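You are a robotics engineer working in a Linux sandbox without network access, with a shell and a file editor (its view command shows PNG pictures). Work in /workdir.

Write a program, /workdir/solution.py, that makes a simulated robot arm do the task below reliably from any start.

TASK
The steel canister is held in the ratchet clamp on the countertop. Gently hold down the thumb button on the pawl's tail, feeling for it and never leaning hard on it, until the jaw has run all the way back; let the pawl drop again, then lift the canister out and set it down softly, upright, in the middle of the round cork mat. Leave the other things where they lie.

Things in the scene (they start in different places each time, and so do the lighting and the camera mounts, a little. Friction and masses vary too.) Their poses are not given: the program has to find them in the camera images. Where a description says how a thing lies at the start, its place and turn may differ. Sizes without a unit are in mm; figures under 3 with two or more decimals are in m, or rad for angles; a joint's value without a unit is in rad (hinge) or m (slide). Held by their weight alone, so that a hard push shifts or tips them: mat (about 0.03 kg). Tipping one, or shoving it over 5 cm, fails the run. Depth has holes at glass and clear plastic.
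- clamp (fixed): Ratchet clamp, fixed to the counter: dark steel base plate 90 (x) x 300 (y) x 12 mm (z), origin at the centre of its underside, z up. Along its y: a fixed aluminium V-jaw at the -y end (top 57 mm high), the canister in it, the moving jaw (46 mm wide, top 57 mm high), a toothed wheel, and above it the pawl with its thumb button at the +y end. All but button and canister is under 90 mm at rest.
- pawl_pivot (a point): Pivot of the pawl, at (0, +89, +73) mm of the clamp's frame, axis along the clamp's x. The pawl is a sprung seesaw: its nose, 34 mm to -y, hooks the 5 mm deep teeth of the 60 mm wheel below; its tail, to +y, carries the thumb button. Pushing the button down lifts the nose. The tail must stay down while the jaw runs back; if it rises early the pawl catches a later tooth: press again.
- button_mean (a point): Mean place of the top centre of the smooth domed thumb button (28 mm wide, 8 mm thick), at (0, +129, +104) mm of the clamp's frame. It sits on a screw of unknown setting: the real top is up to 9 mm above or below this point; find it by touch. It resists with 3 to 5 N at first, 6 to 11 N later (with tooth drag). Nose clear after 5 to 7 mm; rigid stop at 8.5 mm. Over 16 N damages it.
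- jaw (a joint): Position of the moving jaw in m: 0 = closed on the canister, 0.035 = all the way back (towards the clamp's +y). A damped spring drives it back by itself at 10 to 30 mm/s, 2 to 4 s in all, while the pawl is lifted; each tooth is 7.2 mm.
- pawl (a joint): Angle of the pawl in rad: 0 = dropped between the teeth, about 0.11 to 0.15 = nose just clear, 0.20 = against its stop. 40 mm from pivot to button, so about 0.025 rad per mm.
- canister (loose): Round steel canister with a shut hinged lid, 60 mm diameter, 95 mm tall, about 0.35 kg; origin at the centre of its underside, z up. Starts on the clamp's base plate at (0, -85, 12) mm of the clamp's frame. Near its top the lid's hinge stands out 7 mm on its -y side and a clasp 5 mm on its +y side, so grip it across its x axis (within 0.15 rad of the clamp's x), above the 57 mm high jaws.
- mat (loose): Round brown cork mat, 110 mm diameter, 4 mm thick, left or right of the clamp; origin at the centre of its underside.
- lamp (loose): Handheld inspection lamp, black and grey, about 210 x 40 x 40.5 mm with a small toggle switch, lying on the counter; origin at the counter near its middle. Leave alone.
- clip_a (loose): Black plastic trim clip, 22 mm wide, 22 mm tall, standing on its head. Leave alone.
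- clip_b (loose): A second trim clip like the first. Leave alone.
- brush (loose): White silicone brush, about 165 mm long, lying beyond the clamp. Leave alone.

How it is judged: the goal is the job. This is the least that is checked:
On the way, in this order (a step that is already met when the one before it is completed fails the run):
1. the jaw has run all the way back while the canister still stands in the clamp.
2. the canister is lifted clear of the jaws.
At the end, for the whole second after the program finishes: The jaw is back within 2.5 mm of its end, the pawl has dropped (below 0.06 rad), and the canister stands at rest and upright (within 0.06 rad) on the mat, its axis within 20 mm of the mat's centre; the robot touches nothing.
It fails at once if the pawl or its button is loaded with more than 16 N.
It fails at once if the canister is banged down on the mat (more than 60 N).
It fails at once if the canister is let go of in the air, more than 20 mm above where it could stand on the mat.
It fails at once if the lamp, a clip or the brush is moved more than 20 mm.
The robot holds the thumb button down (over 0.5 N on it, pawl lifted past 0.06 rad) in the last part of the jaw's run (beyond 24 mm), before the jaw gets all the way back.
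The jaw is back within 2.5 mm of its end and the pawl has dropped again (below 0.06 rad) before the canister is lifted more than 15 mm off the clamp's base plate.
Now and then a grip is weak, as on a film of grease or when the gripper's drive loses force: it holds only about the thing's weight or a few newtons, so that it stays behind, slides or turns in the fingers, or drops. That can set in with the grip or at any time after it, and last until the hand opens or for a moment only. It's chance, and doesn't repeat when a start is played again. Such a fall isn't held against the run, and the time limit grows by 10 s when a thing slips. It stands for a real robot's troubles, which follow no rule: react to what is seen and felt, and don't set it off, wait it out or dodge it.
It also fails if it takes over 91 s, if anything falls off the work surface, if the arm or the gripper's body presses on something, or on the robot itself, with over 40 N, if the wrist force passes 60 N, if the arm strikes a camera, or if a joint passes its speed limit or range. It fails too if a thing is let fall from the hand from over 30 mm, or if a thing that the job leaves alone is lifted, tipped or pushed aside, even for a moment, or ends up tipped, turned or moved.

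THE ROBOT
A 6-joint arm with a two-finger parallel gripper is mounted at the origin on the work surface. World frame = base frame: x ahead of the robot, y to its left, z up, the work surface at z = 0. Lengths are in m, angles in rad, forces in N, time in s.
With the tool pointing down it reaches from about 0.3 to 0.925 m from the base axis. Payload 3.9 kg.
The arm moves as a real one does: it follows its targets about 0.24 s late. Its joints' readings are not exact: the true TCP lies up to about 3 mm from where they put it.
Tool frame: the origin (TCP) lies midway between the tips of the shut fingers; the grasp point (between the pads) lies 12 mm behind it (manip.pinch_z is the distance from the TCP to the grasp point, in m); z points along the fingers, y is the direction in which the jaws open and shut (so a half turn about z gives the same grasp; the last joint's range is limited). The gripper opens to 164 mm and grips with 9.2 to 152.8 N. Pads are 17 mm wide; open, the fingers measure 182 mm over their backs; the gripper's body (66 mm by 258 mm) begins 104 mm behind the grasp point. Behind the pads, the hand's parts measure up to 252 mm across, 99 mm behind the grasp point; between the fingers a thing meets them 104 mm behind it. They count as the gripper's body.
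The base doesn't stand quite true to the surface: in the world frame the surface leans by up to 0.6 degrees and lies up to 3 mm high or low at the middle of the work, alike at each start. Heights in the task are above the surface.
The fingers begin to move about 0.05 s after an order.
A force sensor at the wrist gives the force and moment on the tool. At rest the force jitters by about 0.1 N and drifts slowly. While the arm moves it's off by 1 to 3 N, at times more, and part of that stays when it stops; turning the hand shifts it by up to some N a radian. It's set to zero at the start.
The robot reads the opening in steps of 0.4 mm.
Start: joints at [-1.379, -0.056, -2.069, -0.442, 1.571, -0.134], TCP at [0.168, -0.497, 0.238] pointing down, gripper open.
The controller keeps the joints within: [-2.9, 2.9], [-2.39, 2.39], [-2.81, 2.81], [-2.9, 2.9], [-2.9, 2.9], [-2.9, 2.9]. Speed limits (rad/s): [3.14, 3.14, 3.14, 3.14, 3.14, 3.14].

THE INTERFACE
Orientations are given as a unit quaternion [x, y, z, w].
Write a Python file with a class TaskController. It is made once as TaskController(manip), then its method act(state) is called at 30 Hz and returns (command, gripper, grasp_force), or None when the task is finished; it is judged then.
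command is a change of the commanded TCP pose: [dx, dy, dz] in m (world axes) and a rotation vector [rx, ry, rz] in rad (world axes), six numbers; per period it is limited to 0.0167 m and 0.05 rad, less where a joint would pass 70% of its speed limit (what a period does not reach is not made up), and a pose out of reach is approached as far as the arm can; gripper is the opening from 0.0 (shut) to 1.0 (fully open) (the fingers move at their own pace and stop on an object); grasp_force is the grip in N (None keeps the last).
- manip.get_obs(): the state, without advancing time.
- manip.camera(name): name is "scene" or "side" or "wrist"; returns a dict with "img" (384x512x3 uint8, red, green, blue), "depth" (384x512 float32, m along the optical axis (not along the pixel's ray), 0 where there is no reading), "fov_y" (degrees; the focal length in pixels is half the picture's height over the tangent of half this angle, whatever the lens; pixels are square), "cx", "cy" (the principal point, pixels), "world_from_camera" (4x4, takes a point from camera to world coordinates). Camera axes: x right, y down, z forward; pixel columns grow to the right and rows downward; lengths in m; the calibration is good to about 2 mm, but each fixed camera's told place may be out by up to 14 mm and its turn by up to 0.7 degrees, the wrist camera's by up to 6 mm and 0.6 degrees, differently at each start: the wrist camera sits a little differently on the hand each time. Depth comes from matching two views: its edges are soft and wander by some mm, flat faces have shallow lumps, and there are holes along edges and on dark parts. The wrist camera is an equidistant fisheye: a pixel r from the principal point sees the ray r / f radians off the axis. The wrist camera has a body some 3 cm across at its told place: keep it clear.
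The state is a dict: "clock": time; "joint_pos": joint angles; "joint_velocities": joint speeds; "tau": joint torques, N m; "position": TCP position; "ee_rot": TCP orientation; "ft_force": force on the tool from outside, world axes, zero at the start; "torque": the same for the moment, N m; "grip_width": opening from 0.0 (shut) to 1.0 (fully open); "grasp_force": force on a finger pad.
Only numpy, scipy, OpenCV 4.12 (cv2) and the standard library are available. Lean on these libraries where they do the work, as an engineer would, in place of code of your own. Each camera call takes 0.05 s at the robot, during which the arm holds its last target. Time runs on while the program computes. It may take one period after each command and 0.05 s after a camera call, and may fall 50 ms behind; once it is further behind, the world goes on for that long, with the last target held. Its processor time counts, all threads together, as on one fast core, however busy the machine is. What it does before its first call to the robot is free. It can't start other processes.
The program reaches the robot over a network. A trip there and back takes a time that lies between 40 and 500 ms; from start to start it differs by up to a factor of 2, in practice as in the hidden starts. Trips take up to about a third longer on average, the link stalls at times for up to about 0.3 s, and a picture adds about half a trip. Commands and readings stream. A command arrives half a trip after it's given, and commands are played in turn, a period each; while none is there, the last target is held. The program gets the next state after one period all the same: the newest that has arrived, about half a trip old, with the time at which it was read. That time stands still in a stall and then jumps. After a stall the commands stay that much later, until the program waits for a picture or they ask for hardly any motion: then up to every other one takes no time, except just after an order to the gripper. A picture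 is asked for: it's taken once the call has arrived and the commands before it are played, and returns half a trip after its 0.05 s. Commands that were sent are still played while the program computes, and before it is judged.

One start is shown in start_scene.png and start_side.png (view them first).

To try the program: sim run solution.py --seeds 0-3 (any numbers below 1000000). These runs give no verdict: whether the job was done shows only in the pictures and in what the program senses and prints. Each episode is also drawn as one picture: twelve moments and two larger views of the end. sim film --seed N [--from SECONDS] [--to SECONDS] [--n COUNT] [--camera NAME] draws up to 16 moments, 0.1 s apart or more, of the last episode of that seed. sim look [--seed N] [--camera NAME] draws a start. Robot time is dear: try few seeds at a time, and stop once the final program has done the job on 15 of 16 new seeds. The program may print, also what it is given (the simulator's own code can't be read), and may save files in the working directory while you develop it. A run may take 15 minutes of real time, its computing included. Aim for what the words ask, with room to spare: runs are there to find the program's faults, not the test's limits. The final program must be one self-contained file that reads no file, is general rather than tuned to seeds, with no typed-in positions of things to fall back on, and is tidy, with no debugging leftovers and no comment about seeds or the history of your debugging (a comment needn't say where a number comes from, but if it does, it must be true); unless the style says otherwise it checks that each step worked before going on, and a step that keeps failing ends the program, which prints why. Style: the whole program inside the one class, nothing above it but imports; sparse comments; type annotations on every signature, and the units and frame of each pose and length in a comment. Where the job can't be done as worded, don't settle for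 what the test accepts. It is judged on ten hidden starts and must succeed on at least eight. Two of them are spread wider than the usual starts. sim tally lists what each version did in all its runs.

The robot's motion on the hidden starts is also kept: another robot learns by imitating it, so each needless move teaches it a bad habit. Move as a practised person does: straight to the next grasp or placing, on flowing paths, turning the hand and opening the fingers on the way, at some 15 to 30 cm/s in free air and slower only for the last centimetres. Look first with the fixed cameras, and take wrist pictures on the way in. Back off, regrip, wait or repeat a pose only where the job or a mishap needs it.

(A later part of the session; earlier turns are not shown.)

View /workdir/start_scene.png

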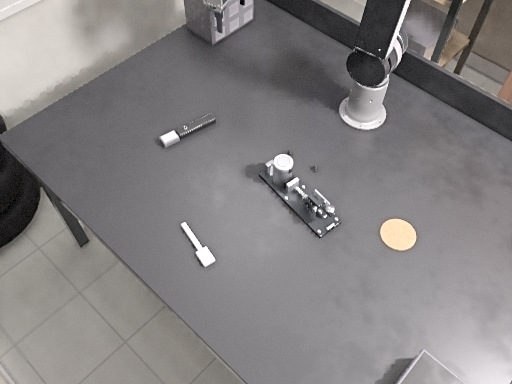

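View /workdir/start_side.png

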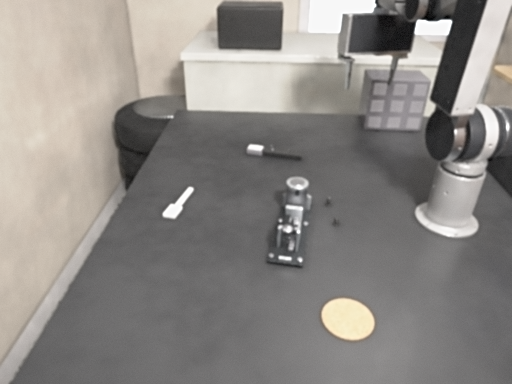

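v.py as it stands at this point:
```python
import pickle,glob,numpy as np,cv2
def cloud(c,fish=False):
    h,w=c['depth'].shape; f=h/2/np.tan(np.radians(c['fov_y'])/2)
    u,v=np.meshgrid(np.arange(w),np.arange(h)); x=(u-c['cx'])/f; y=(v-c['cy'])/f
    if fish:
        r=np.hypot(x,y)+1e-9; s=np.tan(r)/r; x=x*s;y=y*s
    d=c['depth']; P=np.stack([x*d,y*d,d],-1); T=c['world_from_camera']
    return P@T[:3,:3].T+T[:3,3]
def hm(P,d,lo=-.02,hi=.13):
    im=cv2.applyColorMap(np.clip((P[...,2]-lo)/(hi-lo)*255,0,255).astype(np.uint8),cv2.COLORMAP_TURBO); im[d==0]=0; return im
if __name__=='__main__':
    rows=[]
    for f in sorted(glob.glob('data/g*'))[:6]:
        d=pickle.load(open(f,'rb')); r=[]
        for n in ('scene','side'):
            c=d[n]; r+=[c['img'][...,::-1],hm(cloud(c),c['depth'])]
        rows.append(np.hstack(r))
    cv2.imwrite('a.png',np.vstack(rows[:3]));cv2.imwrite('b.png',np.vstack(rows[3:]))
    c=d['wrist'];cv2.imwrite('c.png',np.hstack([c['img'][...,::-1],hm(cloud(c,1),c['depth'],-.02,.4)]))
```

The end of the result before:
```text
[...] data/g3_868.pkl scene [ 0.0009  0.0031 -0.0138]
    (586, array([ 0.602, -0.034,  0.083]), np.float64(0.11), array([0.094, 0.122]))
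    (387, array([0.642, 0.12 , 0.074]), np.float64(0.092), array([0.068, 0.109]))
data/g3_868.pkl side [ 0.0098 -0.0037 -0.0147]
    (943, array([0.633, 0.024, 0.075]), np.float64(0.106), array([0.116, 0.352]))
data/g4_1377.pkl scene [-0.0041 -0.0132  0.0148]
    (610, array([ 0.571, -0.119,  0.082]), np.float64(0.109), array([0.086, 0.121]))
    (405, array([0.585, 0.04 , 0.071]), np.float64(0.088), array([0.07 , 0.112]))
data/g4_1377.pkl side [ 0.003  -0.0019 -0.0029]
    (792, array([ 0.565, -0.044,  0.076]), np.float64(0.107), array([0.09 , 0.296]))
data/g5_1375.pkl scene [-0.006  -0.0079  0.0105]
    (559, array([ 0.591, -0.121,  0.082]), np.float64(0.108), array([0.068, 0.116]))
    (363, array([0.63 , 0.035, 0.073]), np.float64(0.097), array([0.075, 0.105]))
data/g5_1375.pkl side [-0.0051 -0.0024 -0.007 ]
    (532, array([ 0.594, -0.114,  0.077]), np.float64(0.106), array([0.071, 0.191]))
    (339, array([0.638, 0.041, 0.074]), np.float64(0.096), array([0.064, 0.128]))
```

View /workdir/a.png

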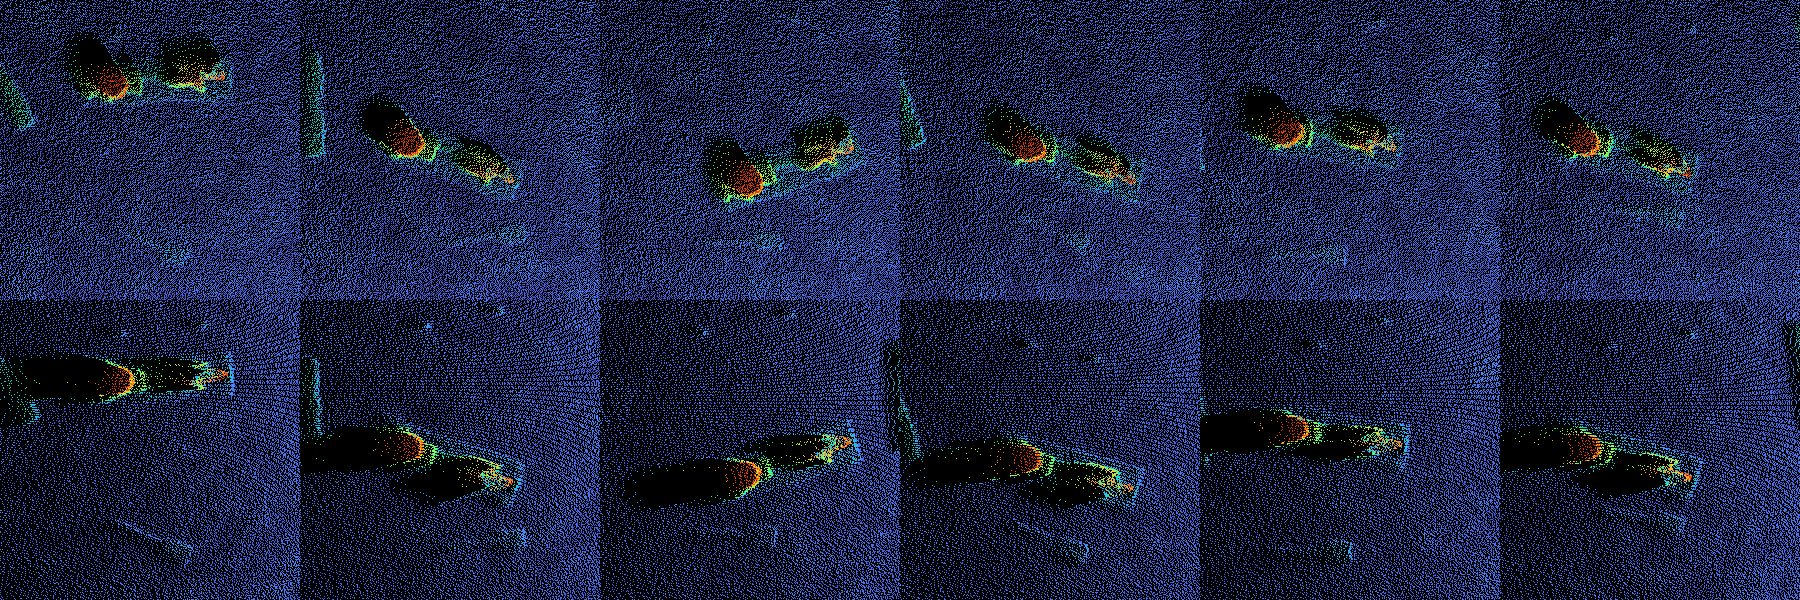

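```bash
cd /workdir; cat > ex.py <<'E'
import numpy as np, pickle, os, cv2
from scipy.spatial.transform import Rotation as Rot
from scipy.spatial import cKDTree
def cloud(c,fish=False):
    h,w=c['depth'].shape; f=h/2/np.tan(np.radians(c['fov_y'])/2)
    u,v=np.meshgrid(np.arange(w),np.arange(h)); x=(u-c['cx'])/f; y=(v-c['cy'])/f
    if fish:
        r=np.hypot(x,y)+1e-9; s=np.tan(r)/r; x=x*s;y=y*s
    d=c['depth']; P=np.stack([x*d,y*d,d],-1); T=c['world_from_camera']
    return P@T[:3,:3].T+T[:3,3]
def level(c):
    P=cloud(c); ok=(c['depth']>0)&(P[...,0]>.2)&(P[...,0]<.85)&(abs(P[...,1])<.55)&(abs(P[...,2])<.05)
    Q=P[ok][::7]; A=np.c_[Q[:,:2],np.ones(len(Q))]; k=np.ones(len(Q),bool)
    for t in (.012,.007,.005,.005):
        w=np.linalg.lstsq(A[k],Q[k,2],rcond=None)[0]; k=abs(A@w-Q[:,2])<t
    P[...,2]-=P[...,0]*w[0]+P[...,1]*w[1]+w[2]
    return P
def coarse(c):
    P=level(c); Q=P[(c['depth']>0)&(P[...,0]>.25)&(P[...,0]<.95)&(abs(P[...,1])<.4)]
    T=Q[abs(Q[:,2]-.107)<.01,:2]; t=cKDTree(T); n=t.query_ball_point(T,.03,return_length=True); p=T[n.argmax()]
    for _ in range(3): p=T[t.query_ball_point(p,.04)].mean(0)
    r=np.hypot(*(Q[:,:2]-p).T); b=Q[(r>.12)&(r<.24)&(Q[:,2]>.07)&(Q[:,2]<.125),:2]
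    u=np.median(b,0)-p; return p,u/np.linalg.norm(u)
class TaskController:
    def __init__(s, manip):
        s.m=manip; s.g=s.run(); s.log=[]; s.pics=[]
    def act(s, st):
        s.st=st
        if not s.log: s.p=st['position'].copy(); s.R=Rot.from_quat(st['ee_rot']); s.grip=0.
        s.log.append((st,s.p.copy()))
        try: p,R=next(s.g)
        except StopIteration:
            pickle.dump((s.log,s.pics),open(f'data/e_{s.tag}.pkl','wb')); return None
        c=np.r_[p-s.p,(R*s.R.inv()).as_rotvec()]; s.p=p; s.R=R
        return c,s.grip,20.
    def go(s,p,R,T):
        p0,R0=s.p,s.R; rv=(R*R0.inv()).as_rotvec(); n=int(T*30)
        for i in range(1,n+1):
            t=i/n; a=t*t*(3-2*t); yield p0+a*(p-p0),Rot.from_rotvec(a*rv)*R0
    def wait(s,T):
        for i in range(int(T*30)): yield s.p,s.R
    def pic(s,n='wrist'):
        c=s.m.camera(n); s.pics.append((n,c,s.m.get_obs()))
    def run(s):
        s.pic('scene'); s.pic('side'); s.pic()
        p,u=coarse(s.pics[0][1]); print(p,u,coarse(s.pics[1][1])); s.tag='%d_%d'%(p[0]*1e3,p[1]*1e3)
        x=np.r_[-u,0]; z=np.array([0,0,-1.]); R=Rot.from_matrix(np.c_[x,np.cross(z,x),z])
        at=lambda y,h: np.r_[p+u*(y+.085),h]
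        yield from s.go(at(.09,.20),R,3.5); s.pic()
        yield from s.wait(.6); s.pic()
        yield from s.go(at(.129,.14),R,1); s.pic()
        yield from s.wait(.6); s.pic()
        s.grip=.6
        yield from s.go(at(-.04,.17),R,1.5); s.pic()
        yield from s.go(at(-.085,.13),R,1); yield from s.wait(.6); s.pic()
E
sim run ex.py --seeds 0-2; ls data pics
```

```text
seed 0: ran (11.86 s)
  peaks (forces smoothed over 0.04 s; joint_speed as a share of its limit): {'wrist_N': 0.82, 'joint_speed': 0.32}
  printed:
    [ 0.58644753 -0.07924324] [0.34962789 0.93688865] (array([ 0.5929439 , -0.07490036]), array([0.34493174, 0.93862777]))
seed 1: ran (11.97 s)
  peaks (forces smoothed over 0.04 s; joint_speed as a share of its limit): {'wrist_N': 0.96, 'joint_speed': 0.26}
  printed:
    [ 6.64795429e-01 -3.31545072e-04] [-0.339052    0.94076763] (array([ 0.65018536, -0.0035052 ]), array([-0.32288897,  0.94643685]))
seed 2: ran (11.91 s)
  peaks (forces smoothed over 0.04 s; joint_speed as a share of its limit): {'wrist_N': 0.82, 'joint_speed': 0.32}
  printed:
    [ 0.60064593 -0.0365186 ] [0.27618429 0.9611047 ] (array([ 0.61710362, -0.03897488]), array([0.28628131, 0.95814561]))
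seed 0 drawn, picture: /workdir/pics/film_9_0.png
seed 1 drawn, picture: /workdir/pics/film_9_1.png
seed 2 drawn, picture: /workdir/pics/film_9_2.png
3 run
data:
e_586_-79.pkl
e_600_-36.pkl
e_664_0.pkl
g0_870.pkl
g1_867.pkl
g2_869.pkl
g3_868.pkl
g4_1377.pkl
g5_1375.pkl

pics:
film_9_0.png
film_9_1.png
film_9_2.png
```

```bash
cd /workdir; cat > v2.py <<'E'
import pickle,glob,numpy as np,cv2
from v import *
np.set_printoptions(precision=4,suppress=True,linewidth=150)
rows=[]
for f in sorted(glob.glob('data/e_*')):
    log,pics=pickle.load(open(f,'rb'))
    for n,c,o in pics[2:]: print(o['clock'],o['position'],c['world_from_camera'][:3,3],o['ft_force'],o['grip_width'])
    for idx in ([3,5,7,8],):
        rows.append(np.hstack([pics[i][1]['img'][:256,:,::-1] for i in idx]))
        rows.append(np.hstack([hm(cloud(pics[i][1],1),pics[i][1]['depth'])[:256] for i in idx]))
cv2.imwrite('a.png',np.vstack(rows))
r=[]
for i in (4,6):
    c=pics[i][1]; r.append(np.hstack([cv2.resize(x[40:250,180:340],None,fx=4,fy=4,interpolation=cv2.INTER_CUBIC) for x in (c['img'][...,::-1],hm(cloud(c,1),c['depth'],0,.16))]))
cv2.imwrite('b.png',np.hstack(r))
for st,p in log[::6]: print(round(st['clock'],2),p,(st['position']-p)*1e3,st['ft_force'],round(st['grip_width'],3))
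E
python3 v2.py
```

View /workdir/a.png

View /workdir/b.png

View /workdir/pics/film_9_0.png

```text
0.55 [ 0.1679 -0.497   0.238 ] [ 0.1892 -0.5754  0.4723] [-0.059  -0.1647 -0.0492] 0.9994879921979763
4.25 [0.6437 0.0798 0.2008] [0.608  0.0012 0.4356] [ 1.1898 -0.3     0.3233] 0.002425941728635865
5.0333 [0.6477 0.0843 0.2005] [0.6149 0.0105 0.4348] [ 0.2088 -0.33   -0.2036] 0.002425941728635865
6.2333 [0.6603 0.1182 0.1447] [0.6267 0.0416 0.3837] [ 0.0079 -0.4321 -0.5449] 0.002425941728635865
7.0083 [0.6614 0.1208 0.1405] [0.6286 0.047  0.3749] [ 0.2566 -0.111   0.0654] 0.002425941728635865
8.7167 [ 0.6044 -0.0322  0.1695] [ 0.5738 -0.1003  0.4028] [ 0.4737 -1.0232  0.6669] 0.5992076069730586
10.5167 [ 0.5866 -0.0796  0.1305] [ 0.5538 -0.1533  0.3649] [ 0.5685 -0.0259 -0.0487] 0.5992076069730586
0.5333 [ 0.1679 -0.497   0.2381] [ 0.1892 -0.5754  0.4722] [ 0.0829 -0.0394  0.0423] 0.9994879921979763
4.2333 [0.6451 0.1263 0.2009] [0.6151 0.0452 0.4356] [0.1693 0.5124 0.0948] 0.002425941728635865
5.05 [0.649  0.1313 0.2005] [0.6221 0.0551 0.4349] [ 0.0876 -0.1069  0.3388] 0.002425941728635865
6.25 [0.6589 0.1658 0.145 ] [0.6313 0.0871 0.3837] [ 0.1068 -0.611  -0.477 ] 0.002425941728635865
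7.05 [0.6598 0.1687 0.1405] [0.6328 0.0926 0.3749] [-0.2265 -0.4258  0.0086] 0.002425941728635865
8.75 [0.6151 0.0125 0.1694] [ 0.5898 -0.0578  0.4027] [ 0.4292 -0.9957 -0.6861] 0.5992076069730586
10.5583 [ 0.6007 -0.0368  0.1305] [ 0.5738 -0.1129  0.365 ] [-0.0041 -0.2893 -0.1471] 0.5992076069730586
0.55 [ 0.1679 -0.497   0.238 ] [ 0.1892 -0.5754  0.4723] [-0.0519  0.0599  0.2081] 0.9994879921979763
4.2667 [0.6021 0.159  0.2008] [0.6212 0.0762 0.4355] [0.8838 0.635  0.1251] 0.002425941728635865
5.0667 [0.6055 0.1638 0.2004] [0.6282 0.0864 0.4349] [-0.0383 -0.0784  0.1334] 0.002425941728635865
6.2917 [0.5932 0.1979 0.1447] [0.6171 0.1177 0.3836] [ 0.0642  0.5818 -0.6559] 0.002425941728635865
7.1083 [0.5923 0.2005 0.1405] [0.615  0.1231 0.3749] [0.5589 0.5449 0.2227] 0.002425941728635865
8.8167 [0.6475 0.0477 0.1694] [ 0.6682 -0.024   0.4028] [ 0.3528 -1.0212  0.2306] 0.5992076069730586
10.625 [ 0.6649 -0.0007  0.1306] [ 0.6876 -0.0781  0.365 ] [0.4212 0.2891 0.0236] 0.5992076069730586
0.0 [ 0.1679 -0.497   0.238 ] [0. 0. 0.] [0. 0. 0.] 0.999
0.75 [ 0.1721 -0.4908  0.2377] [-4.1139 -6.2159  0.3725] [-0.0395  0.2145 -0.1445] 0.98
0.95 [ 0.1838 -0.4731  0.2366] [-14.5649 -22.1681   1.8016] [-0.3735  0.1024  0.0638] 0.813
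1.15 [ 0.2021 -0.4454  0.2351] [-25.9028 -39.5337   2.7572] [-1.1976 -0.8329 -1.0191] 0.631
1.35 [ 0.2261 -0.4091  0.233 ] [-35.888  -55.3441   3.8354] [-0.5084 -0.4507  0.4169] 0.449
1.55 [ 0.2547 -0.3659  0.2305] [-44.2049 -68.7419   4.8328] [-0.4355  0.4794  0.1436] 0.267
1.75 [ 0.287  -0.3171  0.2277] [-50.9619 -79.6034   5.5031] [-0.7971  0.2312 -0.6973] 0.085
1.95 [ 0.322  -0.2642  0.2246] [-56.0064 -87.918    5.9811] [ 1.2891  0.8015 -0.7542] 0.002
2.15 [ 0.3586 -0.2088  0.2214] [-59.4707 -93.7958   6.2521] [ 0.3408  1.8935 -0.5401] 0.002
2.35 [ 0.3961 -0.1522  0.2182] [-61.7206 -96.8273   5.9965] [0.0103 0.7751 0.5912] 0.002
2.55 [ 0.4333 -0.096   0.215 ] [-62.3158 -97.6991   6.3196] [ 0.2688  0.5314 -0.334 ] 0.002
2.75 [ 0.4692 -0.0416  0.2118] [-61.982  -95.6775   5.4461] [-0.0701 -0.2316  1.9653] 0.002
2.94 [0.503  0.0094 0.2089] [-60.869  -93.7018   5.5505] [-0.792  -0.342   0.7886] 0.002
3.15 [0.5336 0.0556 0.2062] [-55.1036 -84.4772   5.2648] [0.5644 0.3946 0.8224] 0.002
3.35 [0.56   0.0955 0.204 ] [-49.0942 -74.7277   4.8196] [-1.2012 -0.6563 -0.7005] 0.002
3.56 [0.5812 0.1277 0.2021] [-40.2635 -60.5725   4.0067] [-0.6698  0.2301 -0.8508] 0.002
3.75 [0.5964 0.1506 0.2008] [-31.7743 -47.2547   3.3051] [ 2.0887  0.9739 -0.3412] 0.002
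3.95 [0.6044 0.1627 0.2001] [-20.2444 -29.7908   2.4057] [-1.2431  0.3597 -2.3239] 0.002
4.37 [0.6055 0.1643 0.2   ] [-1.4991 -2.6058  0.6108] [0.3437 0.4331 0.4158] 0.002
4.58 [0.6055 0.1643 0.2   ] [-0.1804 -0.8849  0.5498] [ 0.4365  0.1192 -0.0447] 0.002
4.77 [0.6055 0.1643 0.2   ] [ 0.0229 -0.59    0.4708] [-0.024   0.3685 -0.1159] 0.002
5.17 [0.6051 0.1653 0.1983] [ 0.4544 -1.4755  2.176 ] [-0.0347  0.1117  0.0971] 0.002
5.38 [0.6026 0.1722 0.187 ] [ 2.853  -8.0993 13.1536] [-0.3777 -0.233  -0.3527] 0.002
5.58 [0.5988 0.1826 0.17  ] [  5.9891 -15.1002  25.3   ] [ 0.7874 -0.0969  0.6021] 0.002
5.78 [0.5951 0.1931 0.153 ] [  6.5652 -17.6815  28.8952] [-0.0001  0.6181 -0.0281] 0.002
5.97 [0.5926 0.2    0.1417] [  5.4297 -14.8644  24.091 ] [-1.0717  0.0251 -0.4133] 0.002
6.38 [0.5922 0.201  0.14  ] [ 0.5132 -1.6726  2.4783] [-0.3486  0.4144 -0.426 ] 0.002
6.59 [0.5922 0.201  0.14  ] [ 0.2384 -0.6758  0.9341] [ 0.4396  0.329  -0.0958] 0.002
6.79 [0.5922 0.201  0.14  ] [ 0.1435 -0.4676  0.6385] [0.5257 0.3159 0.053 ] 0.002
7.21 [0.593  0.199  0.1404] [-0.6527  1.6284  0.1048] [0.4524 0.2116 0.1635] 0.002
7.41 [0.5982 0.1845 0.1431] [-5.8619 16.0316 -2.6502] [0.0457 0.7345 0.3504] 0.095
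7.6 [0.6071 0.1598 0.1478] [-13.3958  34.4151  -7.511 ] [-0.438   1.0655 -0.9218] 0.267
7.81 [0.618  0.1294 0.1535] [-17.0214  46.472   -8.982 ] [-0.6896  1.2944  1.0415] 0.456
8.01 [0.6294 0.098  0.1594] [-18.5962  51.8143  -9.5941] [-0.8408  1.3045  0.6628] 0.594
8.2 [0.6395 0.0699 0.1647] [-18.0993  50.9472  -9.173 ] [ 0.0916  1.8179 -0.9988] 0.599
8.41 [0.6468 0.0497 0.1685] [-13.8916  39.8332  -6.3221] [ 1.1174 -0.1681  0.6404] 0.599
8.61 [0.6495 0.042  0.17  ] [-7.7702 22.2176 -3.4766] [ 0.1217  0.8797 -0.6906] 0.599
9.02 [0.6511 0.0376 0.1658] [-1.9515  5.207   4.3399] [ 0.1132 -0.0365 -0.4361] 0.599
9.22 [0.6549 0.0271 0.1559] [-5.0851 13.3453 12.9543] [0.0611 0.7231 0.6646] 0.599
9.42 [0.6594 0.0146 0.1441] [-6.0914 18.9663 19.5482] [-0.1538  0.8643  0.1201] 0.599
9.62 [0.6632 0.0041 0.1342] [-6.4534 18.5748 18.6258] [-0.4608  0.3915  0.5596] 0.599
9.82 [ 0.6648 -0.0003  0.13  ] [-4.0998 11.3651 11.6084] [0.9253 0.0134 0.6398] 0.599
10.02 [ 0.6648 -0.0003  0.13  ] [-1.2294  3.0014  3.689 ] [ 0.2882  0.3451 -0.5128] 0.599
10.22 [ 0.6648 -0.0003  0.13  ] [-0.1142  0.2422  1.2007] [ 0.6747 -0.142  -0.0022] 0.599
10.42 [ 0.6648 -0.0003  0.13  ] [ 0.0935 -0.2877  0.694 ] [0.2719 0.3153 0.0067] 0.599
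```

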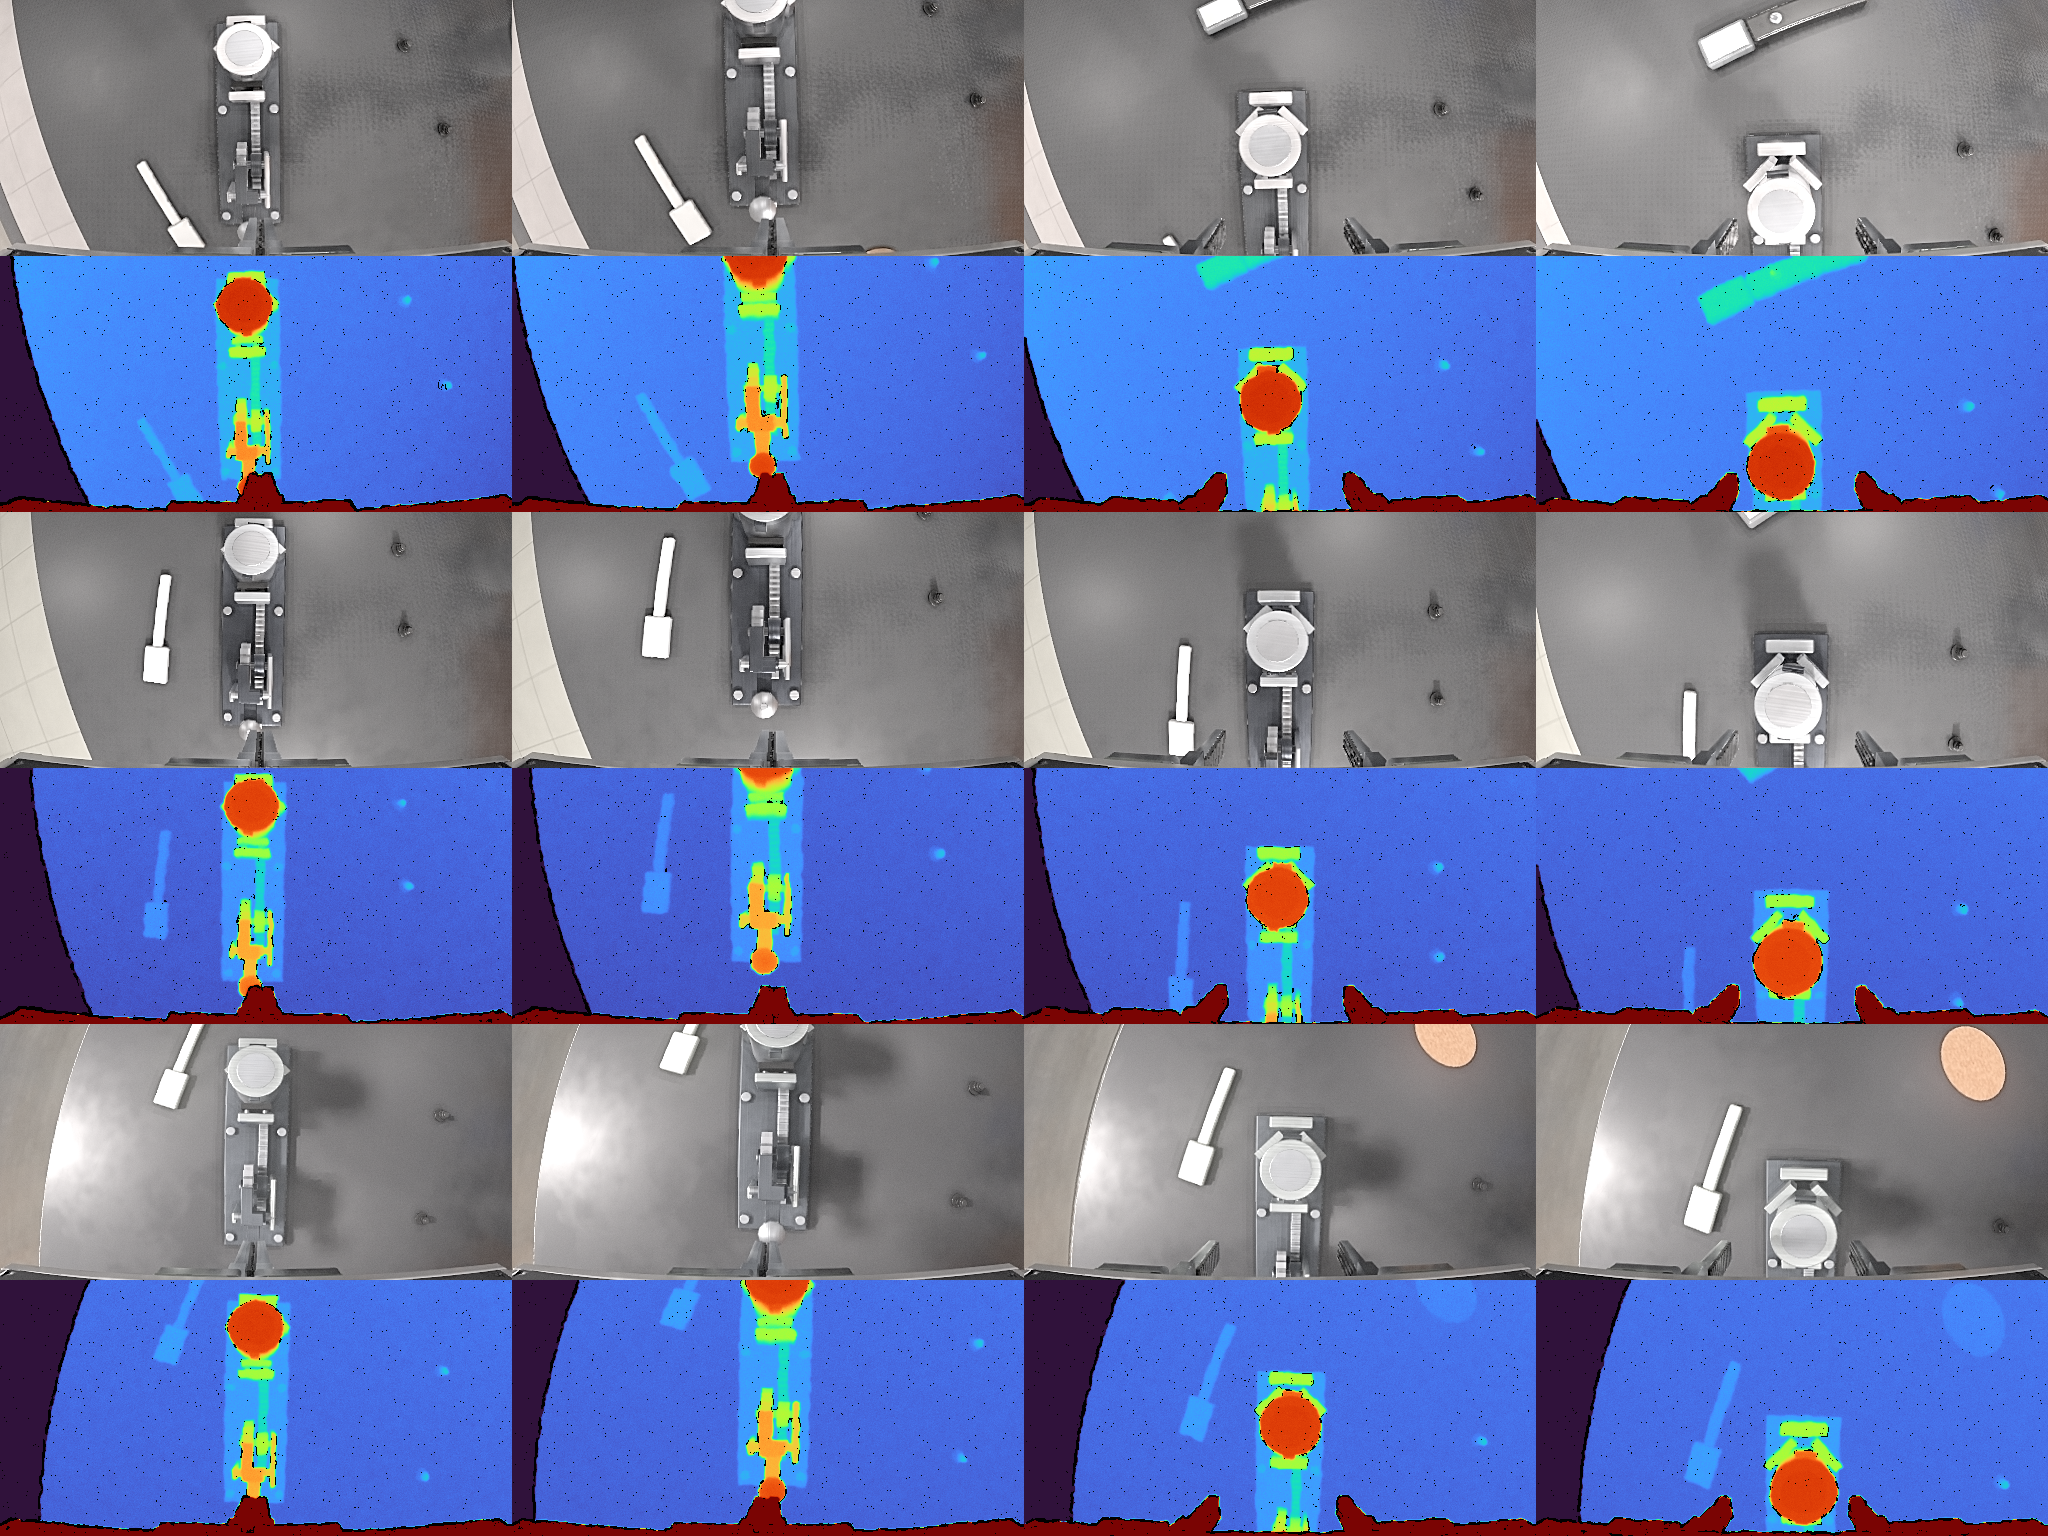

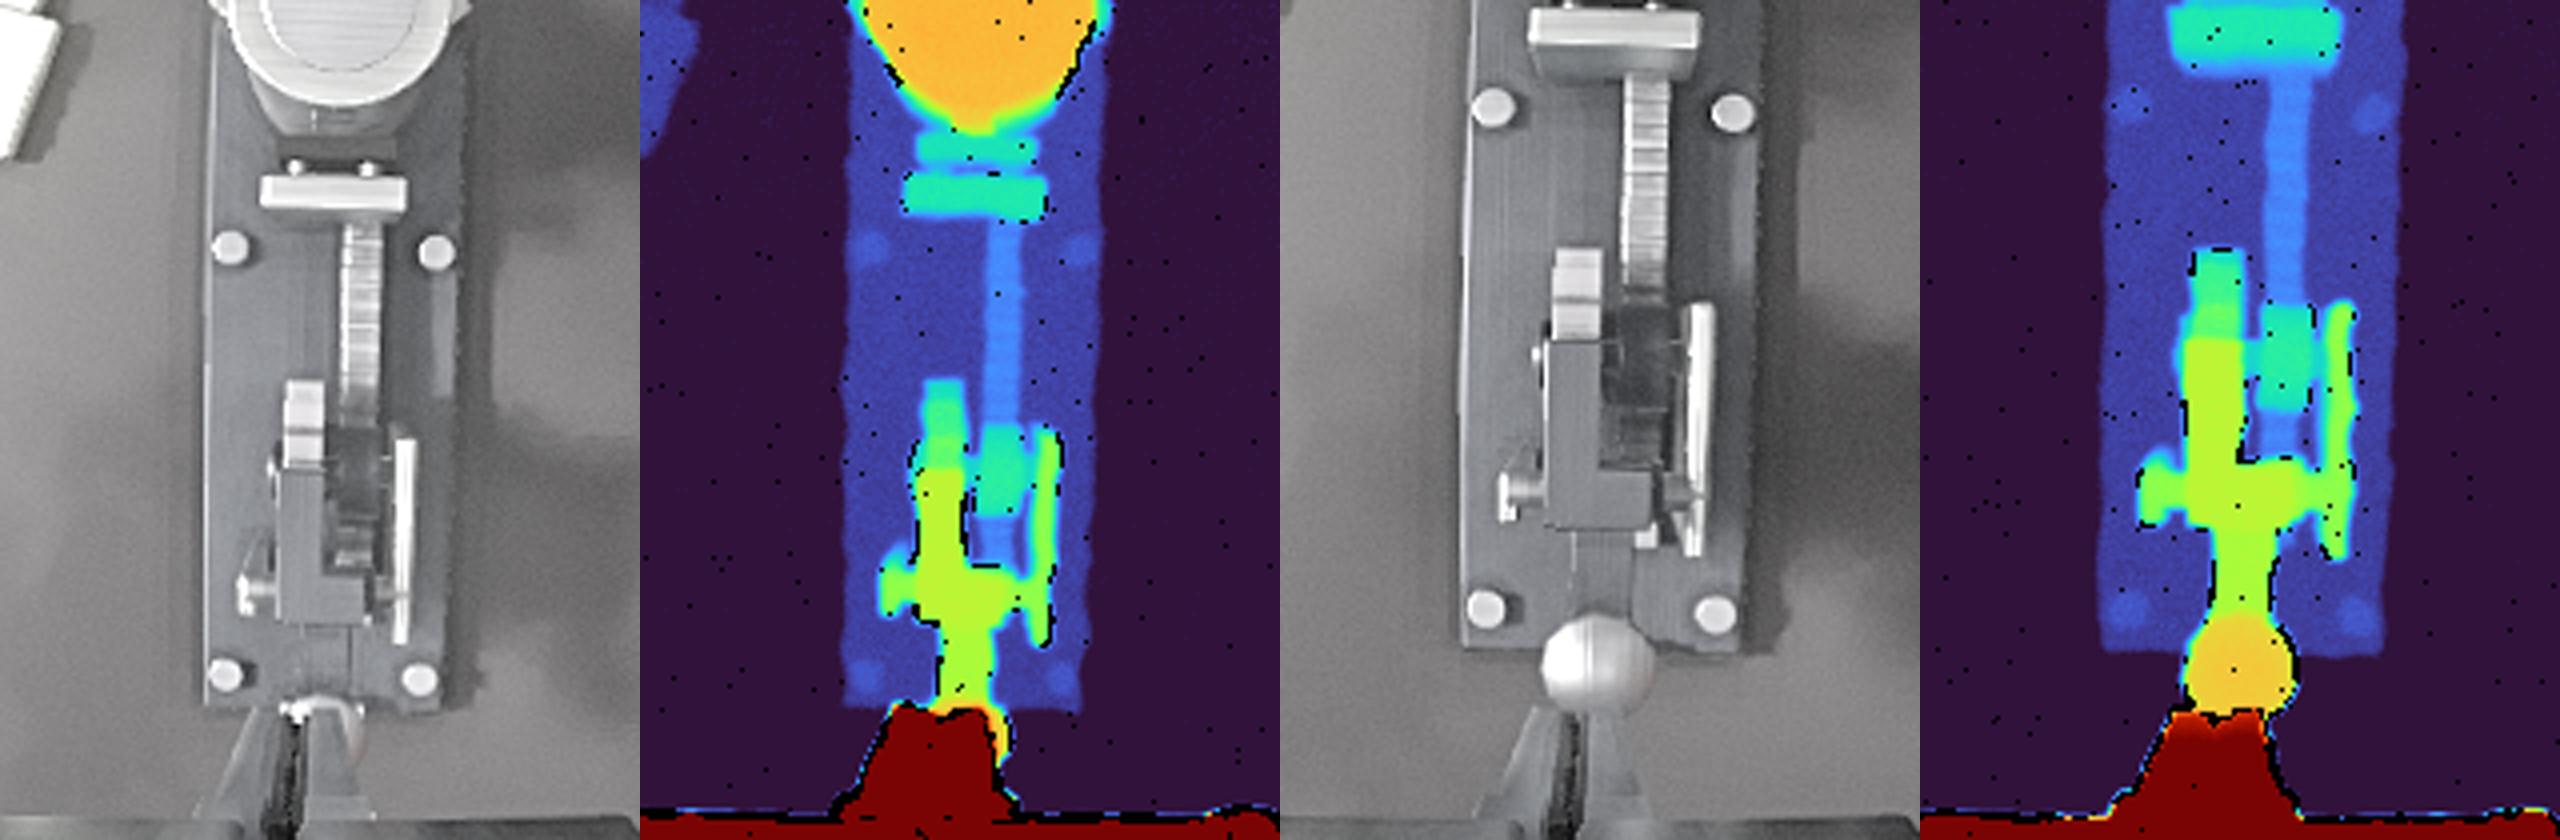

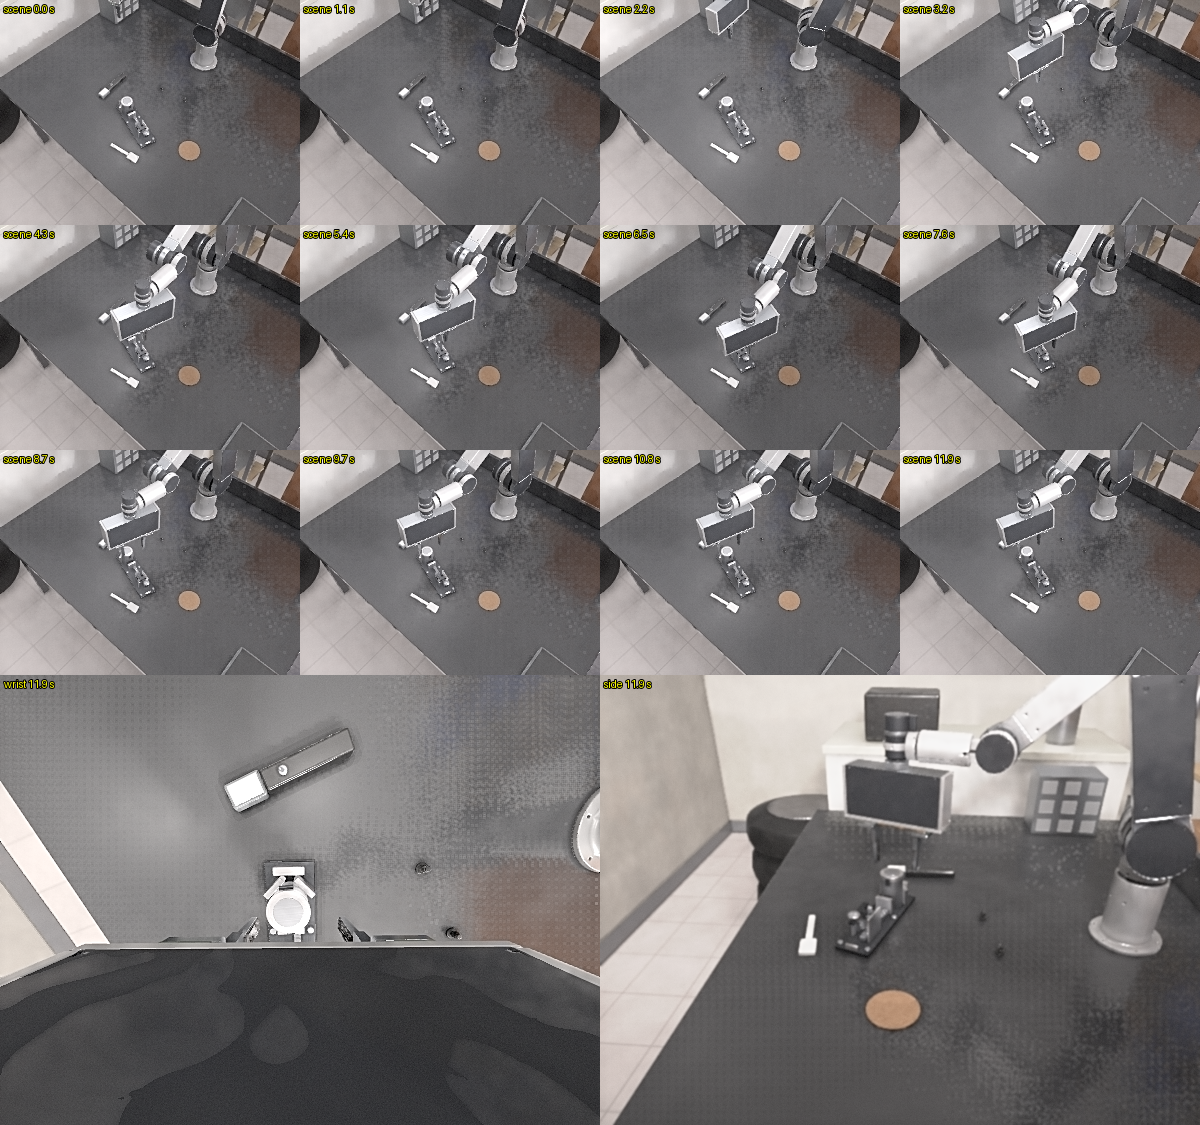

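```bash
cd /workdir; cat > v3.py <<'E'
import pickle,glob,numpy as np,cv2
from v import *
from scipy.spatial.transform import Rotation as Rot
np.set_printoptions(precision=1,suppress=True,linewidth=150)
def pose(o):
    T=np.eye(4);T[:3,:3]=Rot.from_quat(o['ee_rot']).as_matrix();T[:3,3]=o['position'];return T
def plot(Q,a,b,lo,hi,col,s=6):
    im=np.zeros((int((hi[1]-lo[1])*s),int((hi[0]-lo[0])*s),3),np.uint8)
    for x in range(int(lo[0]),int(hi[0])):
        if x%10==0: im[:,int((x-lo[0])*s)]=120 if x==0 else 40
    for x in range(int(lo[1]),int(hi[1])):
        if x%10==0: im[int((x-lo[1])*s)]=120 if x==0 else 40
    for q,c in zip(Q,col): cv2.circle(im,(int((q[a]-lo[0])*s),int((q[b]-lo[1])*s)),1,tuple(int(v) for v in c),-1)
    return im
rows=[]
for f in sorted(glob.glob('data/e_*')):
    log,pics=pickle.load(open(f,'rb'))
    TC=np.linalg.inv(pose(pics[2][2]))@pics[2][1]['world_from_camera']; print(TC[:3]*1e3)
    r=[]
    for i,(n,c,o) in enumerate(pics):
        if i<2: continue
        P=cloud(c,1); ok=c['depth']>0
        W=c['world_from_camera']@np.linalg.inv(TC)
        L=(P-W[:3,3])@W[:3,:3]*1e3
        tb=P[ok&(abs(P[...,2])<.012)&(P[...,0]<.8)]; A=np.c_[tb[:,:2]-W[:2,3],np.ones(len(tb))]; k=np.ones(len(tb),bool)
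        for t in (.004,.002,.002): w=np.linalg.lstsq(A[k],tb[k,2],rcond=None)[0]; k=abs(A@w-tb[:,2])<t
        s=f'{i} plane {w*1e3}'
        if i>2:
            p0=pics[8][2]['position']; m=ok&(np.hypot(*(P[...,:2]-p0[:2]).transpose(2,0,1))<.05)&(abs(P[...,2]-w[2]-.107)<.007)
            if m.sum()>100: s+=f' lid {P[m].mean(0)*1e3} {m.sum()}'
            p0=pics[6][2]['position']; m=ok&(np.hypot(*(P[...,:2]-p0[:2]).transpose(2,0,1))<.025)&(P[...,2]-w[2]>.088)&(P[...,2]-w[2]<.12)
            if m.sum()>50: s+=f' but {P[m].mean(0)*1e3} {m.sum()} top {np.percentile(P[m][:,2],90)*1e3:.1f}'
        m=ok&(L[...,2]>-50)&(L[...,2]<-5)&(abs(L[...,0])<25)&(abs(L[...,1])<110)
        s+=f' fing {L[m].mean(0)} {m.sum()}'
        print(s)
        if i in(2,4):
            m=ok&(L[...,2]>-80)&(L[...,2]<30)&(abs(L[...,0])<40)&(abs(L[...,1])<120); Q=L[m]
            col=cv2.applyColorMap(np.clip((Q[:,2]+80)/110*255,0,255).astype(np.uint8)[:,None],cv2.COLORMAP_TURBO)[:,0]
            if i==4: r+=[plot(Q,1,2,(-40,-80),(40,30),col,4),plot(Q,0,2,(-30,-80),(30,30),col,4)]
            else: r+=[plot(Q,1,2,(-110,-80),(110,30),col,4),plot(Q,0,2,(-30,-80),(30,30),col,4)]
    rows.append(np.hstack(r))
cv2.imwrite('a.png',np.vstack(rows))
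E
python3 v3.py
```

View /workdir/a.png

```text
[[  -0.  -973.1 -230.5   80.8]
 [1000.    -0.    -0.1    4.9]
 [   0.  -230.5  973.1 -234.3]]
2 plane [ 4.7 -2.4  7.5] fing [  0.3   6.2 -30.5] 1053
3 plane [  8.7 -11.7   2.3] lid [598.6 -83.6 110.6] 2237 but [671.3 107.6 103.6] 85 top 110.7 fing [  4.2   3.  -30.9] 523
4 plane [  8.7 -11.9   2.2] lid [598.6 -83.4 110.6] 2255 but [669.  107.8 103.2] 116 top 109.6 fing [  3.8   3.7 -31.3] 553
5 plane [  8.9 -11.7   1.5] lid [604.4 -67.1 109.3] 1218 but [666.5 114.5 103.1] 463 top 105.9 fing [  4.3   3.3 -30.9] 543
6 plane [  8.9 -11.8   1.3] lid [606.  -62.2 108.5] 752 but [666.7 114.9 103.2] 531 top 105.9 fing [  4.6   3.8 -31.3] 539
7 plane [  8.1 -11.5   3. ] lid [596.4 -86.1 110.5] 2803 fing [  1.1   3.1 -30.4] 944
8 plane [  7.9 -11.3   3.1] lid [595.1 -87.8 110.2] 3352 fing [  1.2   2.2 -30.4] 950
[[  -0.  -973.1 -230.5   80.8]
 [1000.    -0.    -0.1    4.9]
 [   0.1 -230.5  973.1 -234.3]]
2 plane [-6.7 -8.5  1. ] fing [ -0.9   1.  -29.2] 1102
3 plane [-4.  -9.7 -4.2] lid [600.8 -53.  105.1] 2156 but [662.2 149.5  94.5] 136 top 98.0 fing [  2.5   3.5 -28.6] 536
4 plane [-3.9 -9.9 -4.4] lid [601.2 -52.7 105.1] 2174 but [660.1 151.8  94.1] 219 top 96.3 fing [  2.9   2.5 -29.4] 524
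5 plane [-3.8 -9.9 -4.8] lid [608.1 -29.3 102.7] 485 but [660.3 153.1  93.7] 381 top 95.8 fing [  2.5   2.  -29.1] 551
6 plane [-3.9 -9.9 -4.8] lid [611.2 -25.4  99.1] 112 but [660.1 153.1  93.7] 398 top 96.0 fing [  2.7   2.8 -29.1] 554
7 plane [-4.6 -9.6 -3.3] lid [600.3 -54.9 105.1] 2835 fing [ -0.    0.3 -29.6] 957
8 plane [-4.8 -9.4 -2.9] lid [600.2 -55.5 105. ] 3491 fing [ -0.2  -0.1 -29.1] 975
[[   0.  -973.1 -230.5   80.8]
 [1000.     0.    -0.1    4.9]
 [   0.1 -230.5  973.1 -234.3]]
2 plane [-1.2 -3.6  3.8] fing [  0.8  -5.5 -29.9] 1052
3 plane [ 1.7 -7.5 -1.6] lid [657.8  -2.2 106.9] 2230 fing [  4.2  -3.4 -29.7] 547
4 plane [ 1.7 -7.6 -1.7] lid [657.4  -2.  106.9] 2237 but [589.2 190.7  99.2] 83 top 109.7 fing [  4.8  -1.8 -30.9] 535
5 plane [ 1.7 -7.6 -2.2] lid [652.2  13.3 106.2] 1317 but [591.  196.5 100.4] 466 top 103.4 fing [  4.6  -2.3 -30.1] 547
6 plane [ 1.8 -7.6 -2.2] lid [650.2  18.3 105.4] 836 but [591.3 197.7 100.2] 549 top 103.0 fing [  4.6  -2.8 -30.6] 528
7 plane [ 1.1 -7.4 -1. ] lid [657.2  -4.9 106.9] 2818 fing [  1.5  -5.2 -29.7] 938
8 plane [ 0.7 -7.3 -0.8] lid [657.1  -6.5 106.8] 3292 fing [  1.7  -6.4 -30. ] 926
```

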